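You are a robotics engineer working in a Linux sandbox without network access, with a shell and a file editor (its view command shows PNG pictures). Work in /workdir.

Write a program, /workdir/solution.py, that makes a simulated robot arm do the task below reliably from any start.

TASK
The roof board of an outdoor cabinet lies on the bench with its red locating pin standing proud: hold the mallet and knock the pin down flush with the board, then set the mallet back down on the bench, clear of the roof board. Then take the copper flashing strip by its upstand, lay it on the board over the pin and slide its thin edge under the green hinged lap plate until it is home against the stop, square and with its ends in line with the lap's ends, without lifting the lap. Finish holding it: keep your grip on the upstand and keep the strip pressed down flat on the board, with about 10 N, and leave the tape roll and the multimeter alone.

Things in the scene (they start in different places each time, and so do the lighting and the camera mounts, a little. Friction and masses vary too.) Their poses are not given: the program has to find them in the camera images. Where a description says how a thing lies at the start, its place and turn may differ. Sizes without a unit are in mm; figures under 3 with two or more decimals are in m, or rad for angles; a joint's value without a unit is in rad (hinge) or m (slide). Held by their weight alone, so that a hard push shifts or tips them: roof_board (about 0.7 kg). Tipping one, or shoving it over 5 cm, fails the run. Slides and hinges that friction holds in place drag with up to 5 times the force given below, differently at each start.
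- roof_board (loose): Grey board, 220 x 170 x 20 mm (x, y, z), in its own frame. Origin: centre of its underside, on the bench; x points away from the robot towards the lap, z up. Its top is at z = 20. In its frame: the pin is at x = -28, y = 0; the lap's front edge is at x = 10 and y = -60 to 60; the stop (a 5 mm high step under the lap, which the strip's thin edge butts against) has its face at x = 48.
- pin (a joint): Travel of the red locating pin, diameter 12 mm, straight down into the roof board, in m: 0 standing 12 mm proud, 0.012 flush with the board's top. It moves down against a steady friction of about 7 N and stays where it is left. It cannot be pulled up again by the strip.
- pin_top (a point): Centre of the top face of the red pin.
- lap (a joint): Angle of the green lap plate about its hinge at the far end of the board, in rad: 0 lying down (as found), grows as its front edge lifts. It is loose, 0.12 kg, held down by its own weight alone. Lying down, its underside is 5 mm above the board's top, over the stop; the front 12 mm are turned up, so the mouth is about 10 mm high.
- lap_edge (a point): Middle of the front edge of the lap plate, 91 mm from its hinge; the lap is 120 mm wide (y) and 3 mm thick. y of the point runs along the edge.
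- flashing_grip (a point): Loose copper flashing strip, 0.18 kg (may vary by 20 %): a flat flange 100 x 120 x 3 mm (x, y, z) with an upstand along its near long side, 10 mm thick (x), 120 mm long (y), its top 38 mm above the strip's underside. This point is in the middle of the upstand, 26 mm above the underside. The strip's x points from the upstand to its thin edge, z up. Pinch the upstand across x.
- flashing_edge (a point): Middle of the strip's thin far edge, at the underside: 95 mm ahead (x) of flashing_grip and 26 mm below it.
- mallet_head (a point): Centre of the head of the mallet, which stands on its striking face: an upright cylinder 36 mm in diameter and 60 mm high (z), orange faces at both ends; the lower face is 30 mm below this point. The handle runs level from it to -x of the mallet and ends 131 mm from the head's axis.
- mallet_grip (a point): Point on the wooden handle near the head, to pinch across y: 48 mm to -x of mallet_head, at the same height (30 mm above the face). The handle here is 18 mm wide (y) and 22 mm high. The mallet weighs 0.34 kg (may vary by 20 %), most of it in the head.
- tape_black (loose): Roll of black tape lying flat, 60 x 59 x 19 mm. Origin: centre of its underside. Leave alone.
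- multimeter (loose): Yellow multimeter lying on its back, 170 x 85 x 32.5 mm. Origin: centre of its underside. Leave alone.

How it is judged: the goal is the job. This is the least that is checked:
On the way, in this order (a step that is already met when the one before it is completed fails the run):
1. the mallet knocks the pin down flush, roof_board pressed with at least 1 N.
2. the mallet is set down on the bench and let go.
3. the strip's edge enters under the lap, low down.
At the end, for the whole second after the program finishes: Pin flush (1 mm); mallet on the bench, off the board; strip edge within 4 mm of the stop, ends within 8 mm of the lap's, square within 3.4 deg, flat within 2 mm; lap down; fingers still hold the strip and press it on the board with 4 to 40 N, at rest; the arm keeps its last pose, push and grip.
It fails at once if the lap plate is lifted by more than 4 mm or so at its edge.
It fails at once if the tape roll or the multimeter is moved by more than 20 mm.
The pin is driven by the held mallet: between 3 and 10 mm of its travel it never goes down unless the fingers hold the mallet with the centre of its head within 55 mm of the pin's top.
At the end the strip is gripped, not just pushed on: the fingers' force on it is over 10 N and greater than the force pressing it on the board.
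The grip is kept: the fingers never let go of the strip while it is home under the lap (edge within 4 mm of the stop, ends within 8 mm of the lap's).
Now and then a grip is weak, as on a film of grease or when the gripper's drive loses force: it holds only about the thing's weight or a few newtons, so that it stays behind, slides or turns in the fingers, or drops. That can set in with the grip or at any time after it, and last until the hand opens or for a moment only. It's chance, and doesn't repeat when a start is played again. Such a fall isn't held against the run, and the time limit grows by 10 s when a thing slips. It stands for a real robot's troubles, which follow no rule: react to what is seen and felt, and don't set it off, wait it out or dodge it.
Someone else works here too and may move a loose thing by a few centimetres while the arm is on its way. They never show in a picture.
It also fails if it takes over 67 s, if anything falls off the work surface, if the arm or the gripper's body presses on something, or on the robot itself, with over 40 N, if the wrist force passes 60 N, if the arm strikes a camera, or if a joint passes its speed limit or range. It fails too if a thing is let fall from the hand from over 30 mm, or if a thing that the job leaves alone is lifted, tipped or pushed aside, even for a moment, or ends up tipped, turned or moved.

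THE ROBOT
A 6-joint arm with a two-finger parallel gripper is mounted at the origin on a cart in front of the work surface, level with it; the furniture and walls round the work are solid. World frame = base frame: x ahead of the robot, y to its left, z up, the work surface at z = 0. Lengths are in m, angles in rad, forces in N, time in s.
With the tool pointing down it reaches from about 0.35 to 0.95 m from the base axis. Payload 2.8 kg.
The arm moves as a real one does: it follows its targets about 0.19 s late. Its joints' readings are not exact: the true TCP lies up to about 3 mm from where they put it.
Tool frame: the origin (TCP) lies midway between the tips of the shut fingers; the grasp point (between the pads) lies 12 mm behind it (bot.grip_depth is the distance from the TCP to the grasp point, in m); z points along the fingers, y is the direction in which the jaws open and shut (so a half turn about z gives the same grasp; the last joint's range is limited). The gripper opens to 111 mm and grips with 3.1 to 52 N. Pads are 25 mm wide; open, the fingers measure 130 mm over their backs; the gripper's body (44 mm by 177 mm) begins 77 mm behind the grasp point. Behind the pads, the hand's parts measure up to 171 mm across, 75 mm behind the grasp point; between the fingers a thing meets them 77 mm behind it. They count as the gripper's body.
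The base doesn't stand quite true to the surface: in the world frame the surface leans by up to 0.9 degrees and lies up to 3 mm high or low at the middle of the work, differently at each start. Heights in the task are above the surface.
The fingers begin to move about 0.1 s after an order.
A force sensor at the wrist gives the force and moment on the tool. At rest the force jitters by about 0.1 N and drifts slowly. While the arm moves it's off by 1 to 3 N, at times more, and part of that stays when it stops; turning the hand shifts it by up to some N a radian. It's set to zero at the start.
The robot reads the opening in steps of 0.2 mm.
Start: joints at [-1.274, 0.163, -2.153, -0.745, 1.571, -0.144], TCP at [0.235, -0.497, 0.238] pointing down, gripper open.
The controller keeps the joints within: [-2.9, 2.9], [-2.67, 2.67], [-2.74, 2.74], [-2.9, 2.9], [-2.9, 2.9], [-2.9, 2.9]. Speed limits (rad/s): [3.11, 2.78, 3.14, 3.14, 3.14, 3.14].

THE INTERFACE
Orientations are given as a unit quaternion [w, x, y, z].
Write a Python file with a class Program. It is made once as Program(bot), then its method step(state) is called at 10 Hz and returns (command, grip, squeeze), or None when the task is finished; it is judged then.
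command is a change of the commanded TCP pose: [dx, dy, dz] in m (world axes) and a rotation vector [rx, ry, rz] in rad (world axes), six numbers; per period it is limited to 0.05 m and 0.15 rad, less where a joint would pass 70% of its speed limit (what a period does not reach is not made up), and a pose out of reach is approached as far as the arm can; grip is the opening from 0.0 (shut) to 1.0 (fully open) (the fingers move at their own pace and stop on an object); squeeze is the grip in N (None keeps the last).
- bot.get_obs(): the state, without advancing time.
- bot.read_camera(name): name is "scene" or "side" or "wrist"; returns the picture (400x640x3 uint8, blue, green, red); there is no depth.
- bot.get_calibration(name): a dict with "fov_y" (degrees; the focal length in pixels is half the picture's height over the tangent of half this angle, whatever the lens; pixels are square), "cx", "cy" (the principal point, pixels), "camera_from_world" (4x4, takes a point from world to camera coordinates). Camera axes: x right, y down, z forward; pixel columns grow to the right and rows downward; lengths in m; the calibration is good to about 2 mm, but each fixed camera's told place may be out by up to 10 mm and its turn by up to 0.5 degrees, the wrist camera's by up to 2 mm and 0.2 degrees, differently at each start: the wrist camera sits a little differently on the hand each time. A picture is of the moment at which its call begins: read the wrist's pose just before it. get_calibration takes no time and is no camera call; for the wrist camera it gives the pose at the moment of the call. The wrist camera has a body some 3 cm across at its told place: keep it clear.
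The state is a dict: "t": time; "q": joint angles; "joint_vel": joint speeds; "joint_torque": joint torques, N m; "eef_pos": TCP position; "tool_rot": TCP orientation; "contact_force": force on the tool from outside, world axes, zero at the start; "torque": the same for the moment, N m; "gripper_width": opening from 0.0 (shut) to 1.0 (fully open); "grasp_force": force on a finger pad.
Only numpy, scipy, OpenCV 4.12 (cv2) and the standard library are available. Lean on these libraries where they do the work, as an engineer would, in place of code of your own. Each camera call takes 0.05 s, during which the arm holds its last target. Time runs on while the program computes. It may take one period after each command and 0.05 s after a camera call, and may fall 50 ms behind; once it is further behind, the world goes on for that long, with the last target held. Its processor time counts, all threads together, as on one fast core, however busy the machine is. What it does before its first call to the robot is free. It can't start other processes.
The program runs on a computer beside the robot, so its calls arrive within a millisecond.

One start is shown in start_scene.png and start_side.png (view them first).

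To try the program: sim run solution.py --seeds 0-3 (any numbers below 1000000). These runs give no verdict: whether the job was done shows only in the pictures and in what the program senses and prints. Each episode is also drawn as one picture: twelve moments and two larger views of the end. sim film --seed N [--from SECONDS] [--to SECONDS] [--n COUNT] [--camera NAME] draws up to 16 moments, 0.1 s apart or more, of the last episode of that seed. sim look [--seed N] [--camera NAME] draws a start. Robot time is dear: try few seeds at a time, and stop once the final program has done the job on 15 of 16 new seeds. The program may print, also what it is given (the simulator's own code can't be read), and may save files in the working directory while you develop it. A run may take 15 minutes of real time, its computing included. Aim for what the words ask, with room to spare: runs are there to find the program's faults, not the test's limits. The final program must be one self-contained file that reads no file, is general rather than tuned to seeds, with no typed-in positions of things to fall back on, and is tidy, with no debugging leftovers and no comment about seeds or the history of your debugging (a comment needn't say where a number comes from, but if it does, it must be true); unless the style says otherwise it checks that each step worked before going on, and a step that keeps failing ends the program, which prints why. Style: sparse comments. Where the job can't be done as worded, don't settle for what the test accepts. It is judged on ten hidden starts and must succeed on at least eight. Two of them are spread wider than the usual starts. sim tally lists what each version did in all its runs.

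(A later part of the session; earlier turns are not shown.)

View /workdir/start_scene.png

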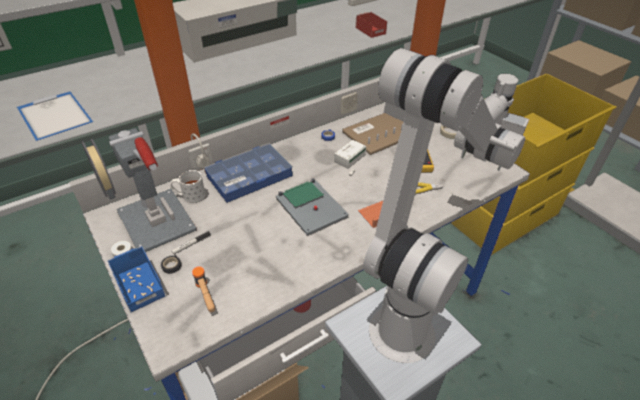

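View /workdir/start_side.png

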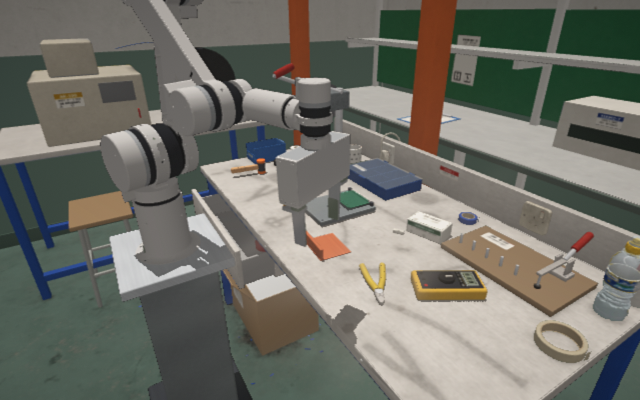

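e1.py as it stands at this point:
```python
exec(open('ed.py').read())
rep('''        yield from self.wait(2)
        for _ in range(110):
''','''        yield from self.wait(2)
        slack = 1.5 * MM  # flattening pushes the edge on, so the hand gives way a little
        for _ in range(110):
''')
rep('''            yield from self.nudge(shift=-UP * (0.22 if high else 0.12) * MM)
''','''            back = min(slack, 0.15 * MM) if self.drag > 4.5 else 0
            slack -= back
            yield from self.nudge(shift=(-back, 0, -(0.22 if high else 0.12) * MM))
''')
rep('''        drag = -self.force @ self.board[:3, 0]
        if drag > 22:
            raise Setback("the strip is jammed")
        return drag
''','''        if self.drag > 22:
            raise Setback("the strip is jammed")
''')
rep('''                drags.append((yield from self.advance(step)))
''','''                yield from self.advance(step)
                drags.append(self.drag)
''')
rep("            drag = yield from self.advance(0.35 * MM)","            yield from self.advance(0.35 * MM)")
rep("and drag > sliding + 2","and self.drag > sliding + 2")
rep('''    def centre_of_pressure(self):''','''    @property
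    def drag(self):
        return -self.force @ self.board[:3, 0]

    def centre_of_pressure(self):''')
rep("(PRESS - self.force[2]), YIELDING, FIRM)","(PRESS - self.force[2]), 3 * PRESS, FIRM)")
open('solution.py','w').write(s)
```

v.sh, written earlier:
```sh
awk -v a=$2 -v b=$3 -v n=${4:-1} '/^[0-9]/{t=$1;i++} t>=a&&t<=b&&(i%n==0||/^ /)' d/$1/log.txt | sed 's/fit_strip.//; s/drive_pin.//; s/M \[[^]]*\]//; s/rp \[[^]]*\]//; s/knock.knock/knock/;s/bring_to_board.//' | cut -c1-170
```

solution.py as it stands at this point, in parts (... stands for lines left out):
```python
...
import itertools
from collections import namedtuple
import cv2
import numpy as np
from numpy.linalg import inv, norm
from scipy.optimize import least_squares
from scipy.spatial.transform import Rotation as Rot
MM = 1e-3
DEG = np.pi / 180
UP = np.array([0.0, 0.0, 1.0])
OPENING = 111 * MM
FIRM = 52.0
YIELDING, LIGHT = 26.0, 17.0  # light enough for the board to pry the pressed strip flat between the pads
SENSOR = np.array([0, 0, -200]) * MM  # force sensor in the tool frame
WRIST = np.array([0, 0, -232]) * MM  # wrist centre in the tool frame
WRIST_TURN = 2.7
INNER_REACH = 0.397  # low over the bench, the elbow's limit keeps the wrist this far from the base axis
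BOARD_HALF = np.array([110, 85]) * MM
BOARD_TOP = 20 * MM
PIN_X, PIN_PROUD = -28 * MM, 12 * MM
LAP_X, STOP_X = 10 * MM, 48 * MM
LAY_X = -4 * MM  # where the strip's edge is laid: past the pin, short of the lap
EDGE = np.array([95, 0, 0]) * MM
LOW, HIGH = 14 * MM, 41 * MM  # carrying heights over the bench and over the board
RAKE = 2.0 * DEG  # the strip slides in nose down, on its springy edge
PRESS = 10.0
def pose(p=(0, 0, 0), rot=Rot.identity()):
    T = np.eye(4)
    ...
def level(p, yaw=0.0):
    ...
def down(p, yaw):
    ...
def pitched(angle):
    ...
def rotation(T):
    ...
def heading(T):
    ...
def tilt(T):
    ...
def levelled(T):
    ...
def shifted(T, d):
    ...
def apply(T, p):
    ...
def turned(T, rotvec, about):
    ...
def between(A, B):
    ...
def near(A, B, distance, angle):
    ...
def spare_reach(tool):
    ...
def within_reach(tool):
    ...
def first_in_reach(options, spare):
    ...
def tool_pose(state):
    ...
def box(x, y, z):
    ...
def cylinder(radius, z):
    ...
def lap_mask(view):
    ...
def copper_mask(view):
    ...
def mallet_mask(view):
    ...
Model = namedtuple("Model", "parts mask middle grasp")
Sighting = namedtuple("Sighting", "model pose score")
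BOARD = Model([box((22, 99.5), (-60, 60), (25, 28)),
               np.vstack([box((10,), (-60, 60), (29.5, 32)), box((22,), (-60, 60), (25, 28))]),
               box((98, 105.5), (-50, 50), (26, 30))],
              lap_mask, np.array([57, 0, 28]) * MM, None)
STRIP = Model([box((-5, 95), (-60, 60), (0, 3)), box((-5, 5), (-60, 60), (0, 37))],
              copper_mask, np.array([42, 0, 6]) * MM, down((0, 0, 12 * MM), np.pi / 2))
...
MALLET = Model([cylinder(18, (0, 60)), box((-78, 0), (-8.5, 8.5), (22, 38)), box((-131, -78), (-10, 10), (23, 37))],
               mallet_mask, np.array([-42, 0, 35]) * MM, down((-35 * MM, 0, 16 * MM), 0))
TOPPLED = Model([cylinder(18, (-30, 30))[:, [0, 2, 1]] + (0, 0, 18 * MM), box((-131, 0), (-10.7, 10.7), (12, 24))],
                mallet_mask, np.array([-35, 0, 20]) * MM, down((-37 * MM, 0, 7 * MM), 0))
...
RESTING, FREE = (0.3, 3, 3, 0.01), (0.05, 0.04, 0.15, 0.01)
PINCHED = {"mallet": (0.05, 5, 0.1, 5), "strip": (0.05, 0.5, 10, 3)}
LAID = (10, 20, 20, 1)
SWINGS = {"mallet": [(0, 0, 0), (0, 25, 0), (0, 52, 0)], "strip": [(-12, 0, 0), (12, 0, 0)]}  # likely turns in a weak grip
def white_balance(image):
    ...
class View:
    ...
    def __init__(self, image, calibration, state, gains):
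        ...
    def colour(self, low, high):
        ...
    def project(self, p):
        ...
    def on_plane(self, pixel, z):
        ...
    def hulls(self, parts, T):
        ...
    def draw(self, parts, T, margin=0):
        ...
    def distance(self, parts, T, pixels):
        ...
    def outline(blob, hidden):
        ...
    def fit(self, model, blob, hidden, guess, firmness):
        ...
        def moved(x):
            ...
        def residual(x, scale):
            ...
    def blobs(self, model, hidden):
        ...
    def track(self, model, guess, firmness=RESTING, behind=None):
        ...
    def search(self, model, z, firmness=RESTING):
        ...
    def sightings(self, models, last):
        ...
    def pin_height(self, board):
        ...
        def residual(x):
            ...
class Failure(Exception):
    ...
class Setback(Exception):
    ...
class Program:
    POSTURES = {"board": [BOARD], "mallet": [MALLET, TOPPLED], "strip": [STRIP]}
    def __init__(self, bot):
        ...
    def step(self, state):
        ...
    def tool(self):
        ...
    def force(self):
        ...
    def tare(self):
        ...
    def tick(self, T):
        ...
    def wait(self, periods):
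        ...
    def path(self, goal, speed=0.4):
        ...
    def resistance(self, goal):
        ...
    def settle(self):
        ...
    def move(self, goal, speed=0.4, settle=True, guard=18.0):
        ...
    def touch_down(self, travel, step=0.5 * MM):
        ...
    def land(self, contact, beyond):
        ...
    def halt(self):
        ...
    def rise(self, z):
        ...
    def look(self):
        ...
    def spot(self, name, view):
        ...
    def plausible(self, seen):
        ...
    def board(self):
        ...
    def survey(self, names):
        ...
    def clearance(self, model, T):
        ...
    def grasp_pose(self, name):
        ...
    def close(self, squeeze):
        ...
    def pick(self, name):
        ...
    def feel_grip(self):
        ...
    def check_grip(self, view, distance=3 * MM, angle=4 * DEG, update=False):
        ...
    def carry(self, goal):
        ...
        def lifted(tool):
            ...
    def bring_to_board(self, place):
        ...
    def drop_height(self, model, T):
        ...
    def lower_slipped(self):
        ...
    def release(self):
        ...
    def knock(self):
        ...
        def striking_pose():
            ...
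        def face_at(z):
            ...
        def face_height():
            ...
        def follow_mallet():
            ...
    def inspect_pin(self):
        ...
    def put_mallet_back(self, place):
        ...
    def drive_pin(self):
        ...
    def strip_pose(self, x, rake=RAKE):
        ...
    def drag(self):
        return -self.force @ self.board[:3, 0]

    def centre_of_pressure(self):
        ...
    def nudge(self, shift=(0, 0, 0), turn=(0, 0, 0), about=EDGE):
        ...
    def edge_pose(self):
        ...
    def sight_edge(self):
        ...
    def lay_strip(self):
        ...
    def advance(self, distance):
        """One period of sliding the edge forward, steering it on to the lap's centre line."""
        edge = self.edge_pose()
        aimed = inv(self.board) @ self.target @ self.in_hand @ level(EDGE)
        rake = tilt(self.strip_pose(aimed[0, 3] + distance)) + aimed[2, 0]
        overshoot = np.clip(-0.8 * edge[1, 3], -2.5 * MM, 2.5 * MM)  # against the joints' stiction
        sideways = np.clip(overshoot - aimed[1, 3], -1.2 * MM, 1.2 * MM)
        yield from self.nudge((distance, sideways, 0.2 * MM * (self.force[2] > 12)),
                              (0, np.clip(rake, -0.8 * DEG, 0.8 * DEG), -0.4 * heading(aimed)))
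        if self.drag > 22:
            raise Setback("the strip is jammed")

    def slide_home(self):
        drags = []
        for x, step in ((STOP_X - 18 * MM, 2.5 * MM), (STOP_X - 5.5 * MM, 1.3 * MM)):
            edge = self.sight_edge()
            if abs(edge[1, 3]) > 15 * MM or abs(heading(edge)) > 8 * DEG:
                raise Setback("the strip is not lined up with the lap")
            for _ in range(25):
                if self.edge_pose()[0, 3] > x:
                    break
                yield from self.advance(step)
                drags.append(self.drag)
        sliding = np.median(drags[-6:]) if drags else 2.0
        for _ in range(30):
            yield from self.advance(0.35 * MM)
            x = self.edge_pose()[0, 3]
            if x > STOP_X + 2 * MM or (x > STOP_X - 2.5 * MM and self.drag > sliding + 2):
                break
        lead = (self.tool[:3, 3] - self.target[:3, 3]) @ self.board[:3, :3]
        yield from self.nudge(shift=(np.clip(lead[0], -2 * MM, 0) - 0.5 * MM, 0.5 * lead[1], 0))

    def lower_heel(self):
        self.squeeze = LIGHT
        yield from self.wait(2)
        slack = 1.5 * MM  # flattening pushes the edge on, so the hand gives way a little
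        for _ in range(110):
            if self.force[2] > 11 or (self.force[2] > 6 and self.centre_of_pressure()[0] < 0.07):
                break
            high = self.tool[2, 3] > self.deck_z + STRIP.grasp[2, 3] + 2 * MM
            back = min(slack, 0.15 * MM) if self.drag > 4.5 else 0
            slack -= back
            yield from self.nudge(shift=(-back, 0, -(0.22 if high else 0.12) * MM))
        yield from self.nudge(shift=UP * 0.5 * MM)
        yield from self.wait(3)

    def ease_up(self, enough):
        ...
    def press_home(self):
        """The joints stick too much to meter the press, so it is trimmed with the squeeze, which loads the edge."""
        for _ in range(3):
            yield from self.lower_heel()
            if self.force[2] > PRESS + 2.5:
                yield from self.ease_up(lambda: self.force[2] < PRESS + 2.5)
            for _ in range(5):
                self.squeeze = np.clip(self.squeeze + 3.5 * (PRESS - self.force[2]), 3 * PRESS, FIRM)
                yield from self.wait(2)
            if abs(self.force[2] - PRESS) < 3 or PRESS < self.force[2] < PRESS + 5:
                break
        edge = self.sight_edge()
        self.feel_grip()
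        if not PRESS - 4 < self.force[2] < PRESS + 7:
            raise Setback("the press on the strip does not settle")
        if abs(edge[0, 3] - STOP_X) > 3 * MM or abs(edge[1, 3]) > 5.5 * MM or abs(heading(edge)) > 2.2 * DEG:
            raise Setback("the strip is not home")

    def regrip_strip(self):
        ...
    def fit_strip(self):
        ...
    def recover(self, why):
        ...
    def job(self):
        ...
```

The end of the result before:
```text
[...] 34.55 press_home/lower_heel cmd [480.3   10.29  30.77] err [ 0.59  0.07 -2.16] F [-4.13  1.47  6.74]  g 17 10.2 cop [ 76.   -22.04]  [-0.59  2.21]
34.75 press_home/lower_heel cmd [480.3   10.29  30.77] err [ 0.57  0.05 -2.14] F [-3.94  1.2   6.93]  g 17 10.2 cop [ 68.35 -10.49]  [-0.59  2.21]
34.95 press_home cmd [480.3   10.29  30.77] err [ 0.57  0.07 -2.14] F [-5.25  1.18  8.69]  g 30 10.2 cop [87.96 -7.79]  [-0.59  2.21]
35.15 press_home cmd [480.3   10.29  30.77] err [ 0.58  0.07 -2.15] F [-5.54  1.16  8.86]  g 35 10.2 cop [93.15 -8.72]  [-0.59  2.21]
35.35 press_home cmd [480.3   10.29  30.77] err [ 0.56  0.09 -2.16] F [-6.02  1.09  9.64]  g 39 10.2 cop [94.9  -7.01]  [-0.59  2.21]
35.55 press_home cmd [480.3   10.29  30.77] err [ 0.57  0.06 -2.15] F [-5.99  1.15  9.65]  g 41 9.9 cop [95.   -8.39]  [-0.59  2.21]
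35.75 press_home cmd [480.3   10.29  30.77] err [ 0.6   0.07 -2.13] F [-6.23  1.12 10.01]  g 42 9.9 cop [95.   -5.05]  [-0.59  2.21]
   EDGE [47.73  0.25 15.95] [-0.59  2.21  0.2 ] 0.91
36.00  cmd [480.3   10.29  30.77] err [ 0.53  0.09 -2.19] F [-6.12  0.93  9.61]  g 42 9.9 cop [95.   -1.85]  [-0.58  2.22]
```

```bash
cd /workdir; sh v.sh r4418 21 31.1 2 | cut -c1-150
```

```text
21.10 pick/move cmd [539.03  60.4   84.16] err [ 2.52 62.16 -3.11] F [-0.07 -0.16  4.22]  g 0 50.0
21.30 pick/move cmd [534.97  12.92  84.16] err [ 3.26 67.31 -3.  ] F [ 1.17 -0.05  3.19]  g 0 50.0
21.50 pick/move cmd [530.91 -34.56  84.16] err [ 3.67 68.64 -2.94] F [1.71 0.18 3.89]  g 0 50.0
21.70 pick/move cmd [527.08 -79.28  84.16] err [ 3.73 66.08 -2.85] F [-1.04 -0.29  3.39]  g 0 50.0
21.90 pick/move cmd [ 523.72 -118.65   84.16] err [ 3.77 59.81 -2.12] F [-1.57  0.33  2.98]  g 0 50.0
22.10 pick/move cmd [ 521.   -150.36   84.16] err [ 0.18 51.39 -2.82] F [-0.85 -1.02  3.29]  g 0 50.0
22.30 pick/move cmd [ 519.1  -172.59   84.16] err [ 0.25 38.96 -0.82] F [-0.11 -0.19  3.14]  g 0 50.0
22.50 pick/move cmd [ 518.12 -184.04   84.16] err [-0.02 24.34  1.44] F [ 0.55 -0.79  5.01]  g 0 50.0
22.70 pick/move cmd [ 518.   -185.48   84.16] err [-1.17 10.22  1.47] F [0.26 0.18 3.45]  g 0 50.0
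22.90 pick/move cmd [ 518.   -185.48   84.16] err [-0.56  2.98  1.39] F [0.04 0.38 4.44]  g 0 50.0
   SPOT strip True 0.96 [ 517.22 -182.23   -2.81] [-0.11  0.2  15.62] 
23.15 pick/move cmd [ 517.85 -184.87   70.05] err [-0.01 -0.08 14.54] F [0.01 0.43 4.41]  g 0 50.0
23.35 pick/move cmd [ 517.52 -183.49   38.34] err [ 0.5  -1.99 38.9 ] F [ 0.82 -0.93  5.7 ]  g 0 50.0
23.55 pick/move cmd [ 517.26 -182.39   12.9 ] err [ 0.48 -2.93 38.04] F [0.82 0.3  5.61]  g 0 50.0
23.75 pick/move cmd [ 517.22 -182.23    9.19] err [-2.63 -1.44 10.62] F [ 0.79 -0.8   4.24]  g 0 50.0
23.95 pick/move cmd [ 517.22 -182.23    9.19] err [-2.34 -1.6  -0.39] F [0.08 0.06 4.08]  g 0 50.0
   SPOT strip True 0.98 [ 517.69 -182.18   -3.43] [-0.02 -0.   15.67] 
24.20 pick/move cmd [ 517.69 -182.18    8.57] err [-0.83 -2.66  1.92] F [0.25 0.07 4.4 ]  g 0 50.0
24.40 pick/move cmd [ 517.69 -182.18    8.57] err [ 0.36 -1.44  1.94] F [0.84 0.52 3.99]  g 0 50.0
24.60 pick/close cmd [ 517.69 -182.18    8.57] err [ 0.14 -0.59  0.75] F [-0.11 -0.03  3.97]  g 0 50.0
24.80 pick/close cmd [ 517.69 -182.18    8.57] err [ 0.16 -0.52  0.68] F [-0.23  0.07  3.86]  g 0 30.5
25.00 pick/close cmd [ 517.69 -182.18    8.57] err [ 0.17 -0.46  0.71] F [-0.02  0.28  4.78]  g 52 9.7
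   HELD 0.98 [1.51 0.02 1.01] [-0.54  0.    0.09] world [ 519.14 -181.75   -2.42] [-0.57 -0.01 15.77]
25.25 pick/move cmd [ 517.69 -182.18   19.07] err [ 0.21 -0.49 -9.78] F [-0.1   0.14  4.9 ]  g 52 9.7 cop [ 10.98 -10.83]  [-0.57 -0.01]
25.45 pick/move cmd [ 517.69 -182.18   22.57] err [  0.31  -0.57 -10.66] F [-0.56 -0.02  1.73]  g 52 9.7 cop [ 71.75 -16.86]  [-0.51  0.05]
25.65 pick/move cmd [ 517.69 -182.18   22.57] err [ 3.93 -2.44  2.09] F [ 0.7  -0.46  3.12]  g 52 9.7 cop [-5.   30.18]  [-0.95 -0.41]
   HELD 0.98 [ 0.    0.06 -0.  ] [-0.02  0.   -0.01] world [ 521.76 -183.1    13.25] [-0.85 -0.29 15.73]
25.90 lay_strip/carry cmd [ 517.69 -182.18   36.36] err [  0.97  -0.9  -12.62] F [-0.23  0.14  2.42]  g 52 9.7
   HELD 0.98 [0.02 0.   0.01] [0. 0. 0.] world [ 517.95 -181.1    17.12] [-0.37  0.22 15.73]
26.10 lay_strip/carry cmd [ 517.69 -182.18   50.16] err [ -0.97   0.1  -21.35] F [-0.43  0.03  1.4 ]  g 52 9.7
26.35 lay_strip/carry cmd [ 510.54 -167.41   50.16] err [  8.66 -15.95  -0.04] F [-0.55  0.3   3.22]  g 52 9.7
   HELD 0.98 [ 0.04  0.03 -0.  ] [-0.02  0.    0.  ] world [ 518.88 -180.12   39.55] [-0.73 -0.13 15.6 ]
26.60 lay_strip/carry cmd [ 491.36 -127.78   50.17] err [ 18.66 -42.01  -2.23] F [-0.8   0.38  2.16]  g 52 9.7
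   HELD 0.98 [-0.01 -0.01  0.03] [ 0.01  0.   -0.  ] world [ 498.53 -140.84   36.98] [-0.06  0.66 13.33]
26.80 lay_strip/carry cmd [466.24 -75.88  50.18] err [ 31.15 -65.91  -1.51] F [ 1.61 -0.5   1.96]  g 52 9.7
27.05 lay_strip/carry cmd [443.15 -28.19  50.19] err [ 30.77 -63.82  -0.91] F [ 0.92 -1.04  2.19]  g 52 9.7
   HELD 0.97 [ 0.02 -0.04 -0.02] [-0.03  0.    0.02] world [463.52 -67.95  37.34] [0.13 1.46 9.2 ]
27.30 lay_strip/carry cmd [429.42   0.16  50.19] err [ 17.66 -37.94  -1.03] F [-0.43 -0.43  2.09]  g 52 9.7
   HELD 0.97 [ 0.04 -0.1  -0.01] [0.02 0.   0.06] world [433.91  -9.2   37.54] [0.14 2.22 6.03]
27.50 lay_strip/carry cmd [427.6    3.93  50.19] err [  5.33 -13.84  -0.91] F [-0.76  0.37  2.22]  g 52 9.7
27.75 lay_strip/carry/settle cmd [427.6    3.93  50.19] err [ 0.13 -1.37  0.08] F [-0.03  0.53  2.53]  g 52 9.7
   HELD 0.97 [ 0.02 -0.06 -0.03] [0.03 0.   0.04] world [428.67   3.69  38.72] [0.1  2.07 5.12]
   SPOT board True 0.96 [528.8   14.96  -2.32] [-0.15  0.47  5.3 ] 
28.00 lay_strip/land/move cmd [428.85   4.82  39.  ] err [-0.98 -1.73 11.82] F [ 0.27 -0.56 -0.2 ]  g 26 9.9 cop [-5. 60.]  [0.09 1.99]
28.20 lay_strip/land/move cmd [429.26   5.11  35.26] err [ 0.58 -1.45 13.24] F [-0.58 -0.95  1.81]  g 26 9.9 cop [89.18 60.  ]  [-0.04  1.49]
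28.40 lay_strip/land/move cmd [429.26   5.11  35.26] err [-4.37  0.28 -0.78] F [-0.34 -0.03 -0.17]  g 26 9.9 cop [31.27  0.06]  [0.25 2.56]
28.60 lay_strip/land/touch_down cmd [429.26   5.11  34.26] err [-1.15 -0.14  0.91] F [-0.21 -0.09 -0.01]  g 26 9.9 cop [18.94  7.5 ]  [0.14 2.15]
28.80 lay_strip/land/touch_down cmd [429.26   5.11  33.26] err [ 0.38 -0.44  2.77] F [-0.76 -0.03  0.09]  g 26 9.9 cop [69.41 -6.29]  [0.07 1.9 ]
29.00 lay_strip/land/touch_down cmd [429.26   5.11  32.26] err [ 0.36 -0.4   2.51] F [-0.56  0.39  0.25]  g 26 9.9 cop [ 41.5  -53.41]  [0.08 1.93]
29.20 lay_strip/land/touch_down cmd [429.26   5.11  31.26] err [ 0.11 -0.39  2.  ] F [-0.38 -0.21 -0.03]  g 26 9.9 cop [31.14 24.03]  [0.1  1.99]
   HELD 0.97 [ 0.07 -0.12  0.15] [0.13 0.   0.08] world [430.78   5.34  20.87] [0.22 1.94 5.39]
29.40 lay_strip cmd [429.26   5.11  30.76] err [ 0.4  -0.39  1.73] F [-0.75 -0.11  2.07]  g 26 9.9 cop [ 95.   -39.04]  [0.08 1.94]
29.65 lay_strip/nudge cmd [429.26   5.14  30.69] err [ 0.53 -0.47  1.03] F [-1.53  0.23  5.69]  g 26 9.9 cop [ 95.   -43.84]  [0.08 1.92]
29.85 lay_strip/nudge cmd [429.25   5.19  30.48] err [ 0.57 -0.52  1.2 ] F [-1.46  1.    5.99]  g 26 9.9 cop [ 95. -60.]  [0.07 1.91]
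30.05 lay_strip/nudge cmd [429.25   5.24  30.29] err [ 0.59 -0.22  1.13] F [ 0.25 -0.94  5.18]  g 26 9.9 cop [ 95.   -53.75]  [-0.08  1.91]
30.25 lay_strip/nudge cmd [429.24   5.29  30.1 ] err [ 0.51 -0.3   1.02] F [ 0.19 -0.42  5.59]  g 26 9.9 cop [ 95.   -46.68]  [-0.3   1.94]
   EDGE [-3.51 -0.5  18.49] [-0.4   1.92  0.03] 0.98
30.50 slide_home/advance/nudge cmd [434.16   6.49  30.14] err [-4.46 -1.45  0.69] F [ 0.78 -0.96  6.04]  g 26 9.9 cop [95.  -0.9]  [-0.53  1.94]
30.70 slide_home/advance/nudge cmd [439.17   6.6   30.14] err [-5.93 -0.74  0.83] F [-1.68  0.26  5.65]  g 26 9.9 cop [ 95.   -19.12]  [-0.61  1.78]
30.90 slide_home/advance/nudge cmd [444.16   6.94  30.14] err [-6.96 -0.53 -0.75] F [-3.97 -0.76 10.8 ]  g 27 10.2 cop [86.46 10.17]  [-0.56  2.  ]
31.10 slide_home/advance/nudge cmd [449.11   7.73  30.54] err [-7.11 -1.25 -1.56] F [-4.12 -0.08 14.14]  g 27 10.2 cop [55.69 -2.19]  [-0.6   2.04]
```

```bash
cd /workdir; (cat solution.py; echo "WRIST_TURN=1.0"; cat dev.py) > run.py; sim run run.py --seeds 3; (cat solution.py; echo "INNER_REACH=0.44"; cat dev.py) > run.py; sim run run.py --seeds 1
```

```text
seed 3: ran (39.3 s)
  peaks (forces smoothed over 0.04 s; joint_speed as a share of its limit): {'wrist_N': 22.35, 'joint_speed': 0.36}; upsets: ['mallet was moved 25 mm at 3.4 s']
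  printed:
    d/r2235
    knocked t 15.6 flush-vision -1.8 force 21.5 proud 0.05
    pin seen 0.00 at 17.1
    Done: pin flush, mallet on the bench, strip home and pressed
    end t 36.8
    edge [48.51 -0.33 16.65] [-0.16  2.09  0.34] F [-11.66   0.99   9.32] -> [-11.86   1.13   9.25] cop [95.    5.22] grasp 52
seed 3 drawn, picture: /workdir/pics/film_43_3.png
1 run
seed 1: ran (40.3 s)
  peaks (forces smoothed over 0.04 s; joint_speed as a share of its limit): {'wrist_N': 26.86, 'joint_speed': 0.65}
  printed:
    d/r9513
    knocked t 14.7 flush-vision 0.4 force 21.4 proud 0.12
    pin seen 0.00 at 17.9
    Done: pin flush, mallet on the bench, strip home and pressed
    end t 37.8
    edge [45.37 -1.88 15.68] [ 0.91  2.36 -0.17] F [-0.32 -0.46  9.97] -> [-0.45 -0.64  9.97] cop [ 53.42 -23.01] grasp 36
seed 1 drawn, picture: /workdir/pics/film_44_1.png
1 run
```

```bash
cd /workdir; sh v.sh r9513 28 38 2 | cut -c1-170; sh v.sh r2235 31 37 2 | cut -c1-170
```

View /workdir/pics/film_44_1.png

```text
28.05 lay_strip/carry cmd [ 333.31 -251.5    24.94] err [ -1.98 -15.     1.05] F [-0.11  0.19  1.54]  g 52 9.7
   HELD 0.96 [ 0.08  0.03 -0.09] [0.09 0.   0.06] world [ 330.45 -261.06   12.39] [  0.56   0.49 -10.23]
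28.25 lay_strip/carry cmd [ 338.59 -213.49   24.91] err [ -7.24 -44.36  -0.56] F [-0.57 -1.28  1.55]  g 52 9.7
28.50 lay_strip/carry cmd [ 346.36 -157.49   38.36] err [ -9.84 -69.29 -14.21] F [ 1.93 -0.88  2.85]  g 52 9.7
   HELD 0.96 [ 0.14  0.07 -0.25] [0.16 0.   0.06] world [ 338.36 -208.64   12.43] [ 0.16  2.76 -6.6 ]
28.75 lay_strip/carry cmd [365.28 -98.19  51.77] err [-19.04 -73.1  -17.97] F [-1.74 -0.15  3.3 ]  g 52 9.7
   HELD 0.96 [ 0.11  0.07 -0.22] [0.18 0.   0.05] world [ 360.56 -128.07   38.96] [-0.7   5.84 -0.87]
28.95 lay_strip/carry cmd [375.19 -35.24  51.68] err [-13.17 -89.29  -0.81] F [-1.37 -0.34  3.25]  g 52 9.7
29.20 lay_strip/carry cmd [375.59  15.46  51.6 ] err [ -2.6  -73.74   0.33] F [-1.62  0.05  0.71]  g 52 9.7
   HELD 0.97 [ 0.16  0.09 -0.31] [0.26 0.   0.06] world [372.58 -34.85  39.55] [-0.36 10.24  5.39]
29.45 lay_strip/carry cmd [374.17  42.67  51.56] err [ -0.17 -39.4   -0.44] F [0.12 0.75 1.77]  g 52 9.7
   HELD 0.97 [ 0.18 -0.05  0.11] [0.25 0.   0.06] world [368.7   28.49  39.2 ] [ 0.08 12.97  9.57]
29.65 lay_strip/carry cmd [374.64  46.06  51.55] err [ -3.83 -13.63  -0.96] F [-0.53  0.05  2.82]  g 52 9.7
   HELD 0.96 [ 0.09  0.03 -0.15] [0.11 0.   0.01] world [371.24  39.86  40.07] [-0.01 13.35 10.24]
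   SPOT board True 0.98 [466.28  57.76  -0.67] [-0.03  0.04 10.13] 
29.90 lay_strip/land/move cmd [374.25  45.4   53.74] err [-0.71 -1.63 -2.06] F [0. 0. 0.]  g 52 9.7 cop [-0.  0.]  [-0.01 13.35]
30.15 lay_strip/land/move cmd [373.86  44.74  55.92] err [-0.46 -0.39 -4.05] F [-0.61  0.03  0.32]  g 26 9.9 cop [ 42.54 -24.55]  [ 0.12 13.62]
30.35 lay_strip/land/move cmd [373.86  44.74  55.92] err [ 0.43 -0.62 -0.01] F [ 0.39 -0.07  0.42]  g 26 9.9 cop [-5.   -1.86]  [ 0.05 13.54]
30.55 lay_strip/land/touch_down cmd [373.86  44.74  54.92] err [ 0.28 -0.81  1.48] F [-0.31  0.03  0.01]  g 26 9.9 cop [ 18.11 -14.67]  [ 0.02 13.6 ]
30.75 lay_strip/land/touch_down cmd [373.86  44.74  53.92] err [ 0.18 -1.01  2.42] F [-0.51  0.03 -0.04]  g 26 9.9 cop [ 40.92 -11.78]  [-0.03 13.62]
30.95 lay_strip/land/touch_down cmd [373.86  44.74  52.92] err [-0.21 -0.98  2.83] F [-0.39 -0.34 -0.55]  g 26 9.9 cop [13.54 58.71]  [-0.01 13.71]
31.15 lay_strip/land/touch_down cmd [373.86  44.74  51.92] err [ 0.32 -1.14  1.95] F [-0.51 -0.   -0.18]  g 26 9.9 cop [41.11 -1.02]  [-0.02 13.68]
31.35 lay_strip/land/touch_down cmd [373.86  44.74  50.92] err [ 0.88 -1.31  1.91] F [-0.45 -0.37  0.44]  g 26 9.9 cop [63.89 14.31]  [-0.05 13.62]
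31.55 lay_strip/land/touch_down cmd [373.86  44.74  49.92] err [ 1.34 -1.46  2.02] F [-0.46 -0.48  0.29]  g 26 9.9 cop [63.91 29.57]  [-0.08 13.57]
   HELD 0.97 [ 0.08 -0.19  0.65] [-0.01  0.    0.09] world [373.66  39.1   40.15] [-0.09 13.51 10.21]
31.75 lay_strip cmd [373.86  44.74  49.42] err [ 1.88 -1.57  1.71] F [-1.14 -0.51  2.88]  g 26 9.9 cop [95. 60.]  [-0.11 13.51]
32.00 lay_strip/nudge cmd [373.87  44.69  49.34] err [ 1.28 -1.31  0.82] F [ 0.46 -0.55  5.95]  g 26 9.9 cop [95.   47.75]  [-0.08 13.53]
32.20 lay_strip/nudge cmd [373.89  44.57  49.2 ] err [ 0.89 -1.07  0.83] F [ 0.58 -0.6   5.9 ]  g 26 9.9 cop [95.   38.79]  [-0.07 13.56]
32.40 lay_strip/nudge cmd [373.91  44.45  49.07] err [ 0.82 -1.25  0.89] F [0.36 0.58 5.62]  g 26 9.9 cop [95.  41.1]  [-0.04 13.52]
   EDGE [-2.69 -0.94 16.65] [ 0.24 13.49  0.77] 0.98
32.65 slide_home/advance/nudge cmd [378.35  45.74  47.89] err [-4.55 -2.75  1.3 ] F [ 0.83 -0.51  7.33]  g 27 9.9 cop [95.    6.54]  [ 0.48 13.6 ]
32.85 slide_home/advance/nudge cmd [382.63  46.05  45.78] err [-8.51 -1.92  1.97] F [-2.2  -0.36 10.04]  g 27 10.2 cop [ 94.02 -22.88]  [ 0.77 13.57]
33.05 slide_home/advance/nudge cmd [386.8   47.54  43.82] err [-7.17 -2.8   2.26] F [-2.29 -0.36  9.41]  g 27 10.2 cop [ 95.   -24.98]  [ 0.71 12.33]
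33.25 slide_home/advance/nudge cmd [391.14  48.35  41.86] err [-7.34 -2.52  2.16] F [-1.71 -1.02 10.15]  g 27 10.2 cop [ 85.3  -14.75]  [ 0.71 11.15]
33.45 slide_home/advance/nudge cmd [395.49  49.32  39.89] err [-7.31 -2.7   2.16] F [-1.4  -0.3   9.31]  g 27 10.2 cop [ 80.21 -26.09]  [0.69 9.95]
33.65 slide_home/advance/nudge cmd [399.87  50.15  37.75] err [-7.29 -2.73  2.31] F [-1.73  0.01  9.09]  g 27 10.2 cop [ 85.34 -32.35]  [0.68 8.73]
33.85 slide_home/advance/nudge cmd [404.36  50.86  35.78] err [-7.43 -2.54  2.12] F [-1.26 -0.34  9.01]  g 27 10.2 cop [ 74.09 -26.36]  [0.68 7.45]
34.05 slide_home/advance/nudge cmd [408.83  51.72  33.63] err [-7.39 -2.66  2.23] F [-2.19 -0.89  8.56]  g 27 10.2 cop [ 95.  -13.5]  [0.69 6.21]
   EDGE [30.79 -1.29 14.86] [ 0.65  5.55 -0.06] 0.78
34.30 slide_home/advance/nudge cmd [411.08  52.84  32.64] err [-4.73 -2.78  0.4 ] F [-2.46 -1.01  9.27]  g 27 10.4 cop [ 95.   -18.87]  [0.69 4.79]
34.50 slide_home/advance/nudge cmd [413.42  53.35  31.49] err [-4.37 -2.84  0.69] F [-1.44 -0.35  8.85]  g 27 10.2 cop [ 73.7  -29.95]  [0.68 4.08]
34.70 slide_home/advance/nudge cmd [415.82  53.77  30.51] err [-4.38 -2.85  0.58] F [-2.1  -0.79  8.79]  g 27 10.2 cop [ 88.91 -24.67]  [0.67 3.39]
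34.90 slide_home/advance/nudge cmd [418.32  54.24  30.38] err [-4.22 -2.85 -0.14] F [-2.97 -1.33 14.43]  g 27 10.2 cop [43.93 -5.23]  [0.7  2.71]
35.10 slide_home/advance/nudge cmd [419.01  54.36  30.78] err [-2.88 -2.54 -0.72] F [-5.46 -2.28 29.14]  g 26 10.2 cop [20.77 -8.55]  [0.77 2.26]
35.30 slide_home/advance/nudge cmd [419.71  54.43  31.18] err [-3.53 -2.53 -1.14] F [-5.54 -2.82 28.17]  g 26 10.2 cop [22.85 -9.69]  [0.78 2.24]
35.50 slide_home/advance/nudge cmd [420.39  54.56  31.58] err [-4.22 -2.67 -1.52] F [-4.67 -3.27 26.71]  g 26 10.2 cop [22.78 -7.39]  [0.78 2.24]
35.70 slide_home/advance/nudge cmd [421.08  54.7   31.98] err [-4.83 -2.82 -1.89] F [-5.58 -1.81 25.87]  g 26 10.2 cop [ 24.09 -10.27]  [0.78 2.24]
35.90 slide_home/advance/nudge cmd [421.74  54.97  32.38] err [-4.82 -3.16 -2.3 ] F [-5.2   0.08 22.41]  g 26 10.2 cop [ 28.1  -17.23]  [0.81 2.23]
36.10 slide_home/nudge cmd [419.83  53.46  32.58] err [-2.35 -1.66 -2.54] F [-5.59 -0.03 24.93]  g 26 10.2 cop [ 26.99 -13.73]  [0.86 2.26]
36.30 press_home/lower_heel cmd [419.83  53.46  32.58] err [-2.17 -1.6  -2.58] F [ 1.95  0.97 16.95]  g 17 10.2 cop [ 19.44 -10.03]  [0.89 2.29]
36.50 press_home/lower_heel cmd [419.83  53.46  33.08] err [-2.14 -1.61 -3.08] F [ 2.27  0.95 16.87]  g 17 10.2 cop [15.84 -9.36]  [0.89 2.29]
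36.70 press_home/lower_heel cmd [419.83  53.46  33.08] err [-2.57 -1.6  -3.03] F [ 1.   -0.66  8.74]  g 17 10.2 cop [ 35.35 -17.39]  [0.91 2.36]
36.90 press_home cmd [419.83  53.46  33.08] err [-2.61 -1.55 -2.99] F [-0.3  -0.75  9.34]  g 30 10.2 cop [ 50.51 -19.98]  [0.92 2.36]
37.10 press_home cmd [419.83  53.46  33.08] err [-2.62 -1.53 -3.  ] F [-0.2  -0.63  9.82]  g 33 9.9 cop [ 49.16 -22.43]  [0.92 2.37]
37.30 press_home cmd [419.83  53.46  33.08] err [-2.56 -1.54 -2.95] F [-0.61 -0.69  9.76]  g 35 9.9 cop [ 57.85 -20.55]  [0.91 2.36]
37.50 press_home cmd [419.83  53.46  33.08] err [-2.6  -1.57 -2.99] F [-0.44 -0.5   9.86]  g 35 9.9 cop [ 53.8  -25.12]  [0.91 2.37]
37.70 press_home cmd [419.83  53.46  33.08] err [-2.62 -1.54 -3.  ] F [-0.49 -0.68  9.98]  g 36 9.9 cop [ 53.45 -23.06]  [0.91 2.37]
   EDGE [45.47 -1.78 15.44] [ 0.91  2.37 -0.14] 0.84
37.95  cmd [419.83  53.46  33.08] err [-2.56 -1.56 -2.96] F [-0.41 -0.62  9.97]  g 36 9.9 cop [ 53.38 -23.66]  [0.91 2.36]
31.15 lay_strip/land/touch_down cmd [ 422.65 -119.45   32.52] err [-0.42 -0.19  1.88] F [ 0.4  -0.02 -0.16]  g 26 9.9 cop [-5.   14.97]  [-0.06  2.06]
   HELD 0.97 [0.03 0.14 0.67] [ 0.25 -0.    0.09] world [ 421.1  -119.1    21.41] [0.17 2.03 1.72]
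31.35 lay_strip cmd [ 422.65 -119.45   32.02] err [-0.37 -0.21  1.57] F [-0.77 -0.08  3.1 ]  g 26 9.9 cop [95.    8.63]  [-0.08  2.03]
   EDGE [-3.67  0.07 17.71] [-0.08  2.03 -0.08] 0.98
31.60 slide_home/advance/nudge cmd [ 425.17 -119.71   32.05] err [-3.04  0.12  0.62] F [-0.46 -0.55  5.38]  g 26 9.9 cop [94.62  1.07]  [-0.08  2.03]
31.85 slide_home/advance/nudge cmd [ 430.16 -119.38   32.05] err [-6.98 -0.45  0.9 ] F [-1.11  0.16  3.39]  g 26 9.9 cop [95.   12.61]  [-0.12  1.94]
32.05 slide_home/advance/nudge cmd [ 435.16 -119.24   32.05] err [-6.99 -0.57  0.11] F [-1.54 -0.02  6.05]  g 26 10.2 cop [92.43  1.6 ]  [-0.11  1.98]
32.25 slide_home/advance/nudge cmd [ 440.17 -119.45   32.05] err [-7.46  0.13 -0.95] F [-1.87 -0.26  7.2 ]  g 27 10.2 cop [95.   4.3]  [-0.05  2.11]
32.45 slide_home/advance/nudge cmd [ 445.16 -119.25   32.05] err [-7.89 -0.05 -1.78] F [-2.39 -0.45  8.32]  g 27 10.4 cop [95.   7.8]  [-0.02  2.21]
32.65 slide_home/advance/nudge cmd [ 450.16 -118.99   32.05] err [-7.8  -0.33 -1.58] F [-1.76 -0.36  7.85]  g 27 10.4 cop [89.32  7.61]  [-0.03  2.19]
32.85 slide_home/advance/nudge cmd [ 455.16 -118.92   32.05] err [-7.81 -0.19 -1.61] F [-2.36  0.13  7.87]  g 27 10.4 cop [95.   -4.41]  [-0.04  2.19]
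33.05 slide_home/advance/nudge cmd [ 460.16 -118.74   32.05] err [-7.83 -0.26 -1.64] F [-1.74 -0.3   7.95]  g 27 10.4 cop [89.63  6.51]  [-0.05  2.19]
   EDGE [31.67  0.2  15.13] [-0.05  2.2   0.46] 0.98
33.25 slide_home/advance/nudge cmd [ 463.95 -118.78   32.05] err [-6.63 -0.11 -1.68] F [-1.86  0.17  7.98]  g 27 10.4 cop [90.87 -6.24]  [-0.05  2.2 ]
33.50 slide_home/advance/nudge cmd [ 466.54 -118.26   32.05] err [-4.45 -0.58 -1.65] F [-2.72 -0.34  9.16]  g 27 10.4 cop [95.   12.29]  [-0.06  2.19]
33.70 slide_home/advance/nudge cmd [ 469.13 -117.92   32.05] err [-4.43 -0.71 -1.65] F [-2.2   0.28  8.52]  g 27 10.4 cop [87.89 -7.76]  [-0.07  2.19]
33.90 slide_home/advance/nudge cmd [ 471.73 -117.9    32.05] err [-4.43 -0.4  -1.62] F [-2.46  0.14  8.83]  g 27 10.4 cop [90.78 -4.29]  [-0.08  2.19]
34.10 slide_home/advance/nudge cmd [ 472.43 -117.85   32.05] err [-2.55 -0.33 -1.58] F [-1.92 -0.05  8.56]  g 27 10.4 cop [83.    3.67]  [-0.09  2.19]
34.30 slide_home/advance/nudge cmd [ 473.13 -117.81   32.05] err [-1.82 -0.33 -1.57] F [-1.78 -0.15  8.61]  g 27 10.4 cop [79.67  6.21]  [-0.09  2.18]
34.50 slide_home/advance/nudge cmd [ 473.83 -117.78   32.05] err [-1.75 -0.33 -1.55] F [-2.17  0.02  8.45]  g 27 10.4 cop [91.46  0.12]  [-0.09  2.18]
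34.70 slide_home/advance/nudge cmd [ 474.53 -117.76   32.05] err [-1.74 -0.33 -1.53] F [-1.83  0.1   8.16]  g 27 10.4 cop [86.64 -1.64]  [-0.1   2.18]
34.90 slide_home/advance/nudge cmd [ 475.23 -117.76   32.05] err [-1.74 -0.29 -1.54] F [-1.73  0.09  8.17]  g 27 10.4 cop [87.03 -0.67]  [-0.1   2.19]
35.10 slide_home/nudge cmd [ 473.32 -117.96   32.05] err [ 0.5  -0.17 -1.66] F [-6.92 -1.62 12.19]  g 27 10.4 cop [69.14  4.47]  [-0.1   2.23]
35.30 press_home/lower_heel cmd [ 473.32 -117.96   32.05] err [ 0.63 -0.21 -1.67] F [-3.31 -2.1   6.59]  g 17 10.6 cop [68.88  8.98]  [-0.11  2.24]
35.50 press_home/lower_heel cmd [ 473.32 -117.96   32.55] err [ 0.59 -0.2  -2.2 ] F [-3.43 -2.24  6.47]  g 17 10.6 cop [73.96 13.25]  [-0.1   2.24]
35.70 press_home/lower_heel cmd [ 473.32 -117.96   32.55] err [ 0.6  -0.24 -2.17] F [-3.4  -2.12  6.54]  g 17 10.6 cop [72.4  11.23]  [-0.11  2.24]
35.90 press_home cmd [ 473.32 -117.96   32.55] err [ 1.04 -0.42 -1.13] F [-11.72  -0.76   8.16]  g 36 10.2 cop [89.59  8.32]  [-0.16  2.14]
36.10 press_home cmd [ 473.32 -117.96   32.55] err [ 1.18 -0.43 -0.83] F [-10.98   0.81   8.24]  g 45 9.9 cop [95.   10.39]  [-0.16  2.1 ]
36.30 press_home cmd [ 473.32 -117.96   32.55] err [ 1.22 -0.46 -0.8 ] F [-11.54   1.19   9.25]  g 51 9.9 cop [90.87  2.87]  [-0.17  2.1 ]
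36.50 press_home cmd [ 473.32 -117.96   32.55] err [ 1.2  -0.47 -0.82] F [-11.82   1.13   9.53]  g 52 9.9 cop [92.59  6.47]  [-0.17  2.1 ]
36.70 press_home cmd [ 473.32 -117.96   32.55] err [ 1.2  -0.44 -0.83] F [-11.87   1.13   9.25]  g 52 9.9 cop [95.    6.43]  [-0.17  2.1 ]
   EDGE [48.55 -0.41 16.64] [-0.16  2.1   0.26] 0.98
36.95  cmd [ 473.32 -117.96   32.55] err [ 1.21 -0.46 -0.81] F [-11.73   1.15   9.21]  g 52 9.9 cop [95.   4.2]  [-0.16  2.1 ]
```

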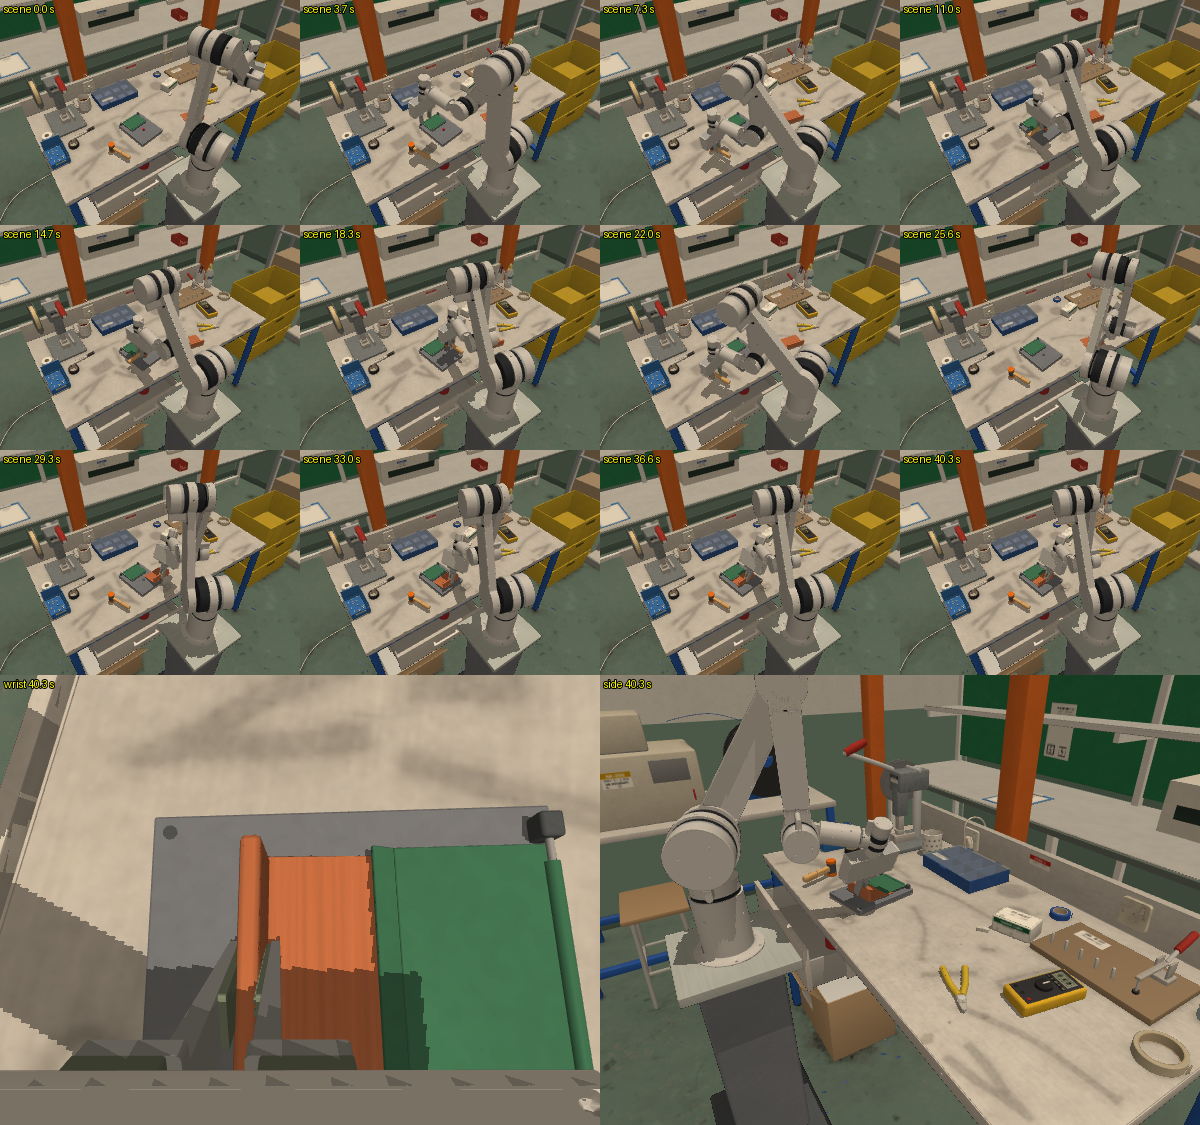

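```bash
cd /workdir; cat > e1.py <<'E'
exec(open('ed.py').read())
rep('''        return -self.force @ self.board[:3, 0]
''','''        """Resistance to sliding, beyond about what friction on the board explains."""
        return -self.force @ self.board[:3, 0] - 0.2 * self.force[2]
''')
rep("if self.drag > 4.5 else 0","if self.drag > 3.5 else 0")
rep("if drags else 2.0","if drags else 1.0")
rep("self.drag > sliding + 2)","self.drag > max(sliding, 0) + 1.6)")
rep("0.2 * MM * (self.force[2] > 12)","0.2 * MM * (self.force[2] > 9.5)")
rep('''        yield from self.nudge(shift=UP * 0.5 * MM)
        yield from self.wait(3)
''','''        yield from self.nudge(shift=UP * np.clip(self.tool[2, 3] - self.target[2, 3], -1 * MM, 0.5 * MM))
        yield from self.wait(3)
''')
rep('''            yield from self.lower_heel()
            if self.force''','''            yield from self.lower_heel()
            flat_z = self.tool[2, 3]
            if self.force''')
rep('''            if abs(self.force[2] - PRESS) < 3 or PRESS < self.force[2] < PRESS + 5:
''','''            heel_gap = self.tool[2, 3] - flat_z
            if PRESS - 3 < self.force[2] < PRESS + 5 and heel_gap < 0.8 * MM:
''')
rep('''PRESS + 7:
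            raise Setback("the press on the strip does not settle")''','''PRESS + 7 or heel_gap > 1.4 * MM:
            raise Setback("the strip does not settle flat under the press")''')
open('solution.py','w').write(s)
E
python3 e1.py; python3 -m pyflakes solution.py; awk 'length>120' solution.py
cat solution.py dev.py > run.py; sim run run.py --seeds 200-205
```

```text
SWINGS = {"mallet": [(0, 0, 0), (0, 25, 0), (0, 52, 0)], "strip": [(-12, 0, 0), (12, 0, 0)]}  # likely turns in a weak grip
            return np.append(d / np.sqrt(1 + np.abs(d) / scale + (d / scale / 3) ** 2), np.append([0.01, 0.01], firmness) * x)
seed 200: ran (55.11 s, 0.11 s of it while the program computed)
  peaks (forces smoothed over 0.04 s; joint_speed as a share of its limit): {'wrist_N': 17.69, 'joint_speed': 0.37}
  printed:
    d/r5559
    knocked t 14.1 flush-vision -1.9 force 19.4 proud 0.08
    pin seen 0.00 at 15.6
    42.6 s: the fingers slid down the upstand
    Done: pin flush, mallet on the bench, strip home and pressed
    end t 52.6
    edge [47.31 -0.53 14.3 ] [ 0.18  1.77 -0.3 ] F [-9.27  1.45 10.76] -> [-9.15  1.46 10.97] cop [81.85  2.93] grasp 30
seed 201: ran (38.7 s, 0.1 s of it while the program computed)
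  peaks (forces smoothed over 0.04 s; joint_speed as a share of its limit): {'wrist_N': 20.39, 'joint_speed': 0.37}
  printed:
    d/r3380
    knocked t 14.1 flush-vision -1.1 force 16.8 proud 0.13
    pin seen 0.00 at 15.6
    Done: pin flush, mallet on the bench, strip home and pressed
    end t 36.2
    edge [47.56 -0.65 16.34] [-0.06  1.86 -0.09] F [-9.98  0.85 11.5 ] -> [-9.95  0.98 11.45] cop [58.64  2.8 ] grasp 30
seed 202: ran (54.9 s)
  peaks (forces smoothed over 0.04 s; joint_speed as a share of its limit): {'wrist_N': 32.42, 'joint_speed': 0.58}
  printed:
    d/r9211
    6.9 s: the grip on the mallet gave way
    knocked t 18.2 flush-vision -0.4 force 23.1 proud 0.11
    pin seen 0.00 at 20.8
    43.1 s: the strip is not home
    Done: pin flush, mallet on the bench, strip home and pressed
    end t 52.4
    edge [45.75  1.48 15.71] [0.09 1.78 0.11] F [-0.21 -0.66 11.83] -> [-0.56 -0.59 11.67] cop [49.39  1.94] grasp 31
seed 203: ran (39.23 s, 0.07 s of it while the program computed)
  peaks (forces smoothed over 0.04 s; joint_speed as a share of its limit): {'wrist_N': 19.92, 'joint_speed': 0.37}; upsets: ['mallet was moved 23 mm at 3.8 s']
  printed:
    d/r8360
    knocked t 14.6 flush-vision -0.6 force 19.5 proud -0.03
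    pin seen 0.00 at 16.1
    Done: pin flush, mallet on the bench, strip home and pressed
    end t 36.7
    edge [46.64 -0.33 15.72] [-0.71  1.85  0.14] F [-1.63  1.24 11.64] -> [-1.56  1.34 11.53] cop [56.58 -0.64] grasp 30
seed 204: ran (39.45 s)
  peaks (forces smoothed over 0.04 s; joint_speed as a share of its limit): {'wrist_N': 16.07, 'joint_speed': 0.34}
  printed:
    d/r7721
    knocked t 14.9 flush-vision -0.8 force 17.2 proud 0.14
    pin seen 0.19 at 16.4
    Done: pin flush, mallet on the bench, strip home and pressed
    end t 37.0
    edge [47.71 -0.21 16.01] [ 0.11  2.06 -0.04] F [-8.11  0.2  10.33] -> [-8.06  0.16 10.35] cop [61.93  8.46] grasp 30
seed 205: stopped at 14.67 s: the force at the wrist passed 60 N (14.67 s)
  peaks (forces smoothed over 0.04 s; joint_speed as a share of its limit): {'wrist_N': 62.15, 'joint_speed': 0.34}; upsets: ['mallet was moved 21 mm at 3.8 s']
  printed:
    d/r3179
    8.7 s: the mallet slipped in the fingers
seed 200 drawn, picture: /workdir/pics/film_50_200.png
seed 201 drawn, picture: /workdir/pics/film_50_201.png
seed 202 drawn, picture: /workdir/pics/film_50_202.png
seed 203 drawn, picture: /workdir/pics/film_50_203.png
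seed 204 drawn, picture: /workdir/pics/film_50_204.png
seed 205 drawn, picture: /workdir/pics/film_50_205.png
6 run
```

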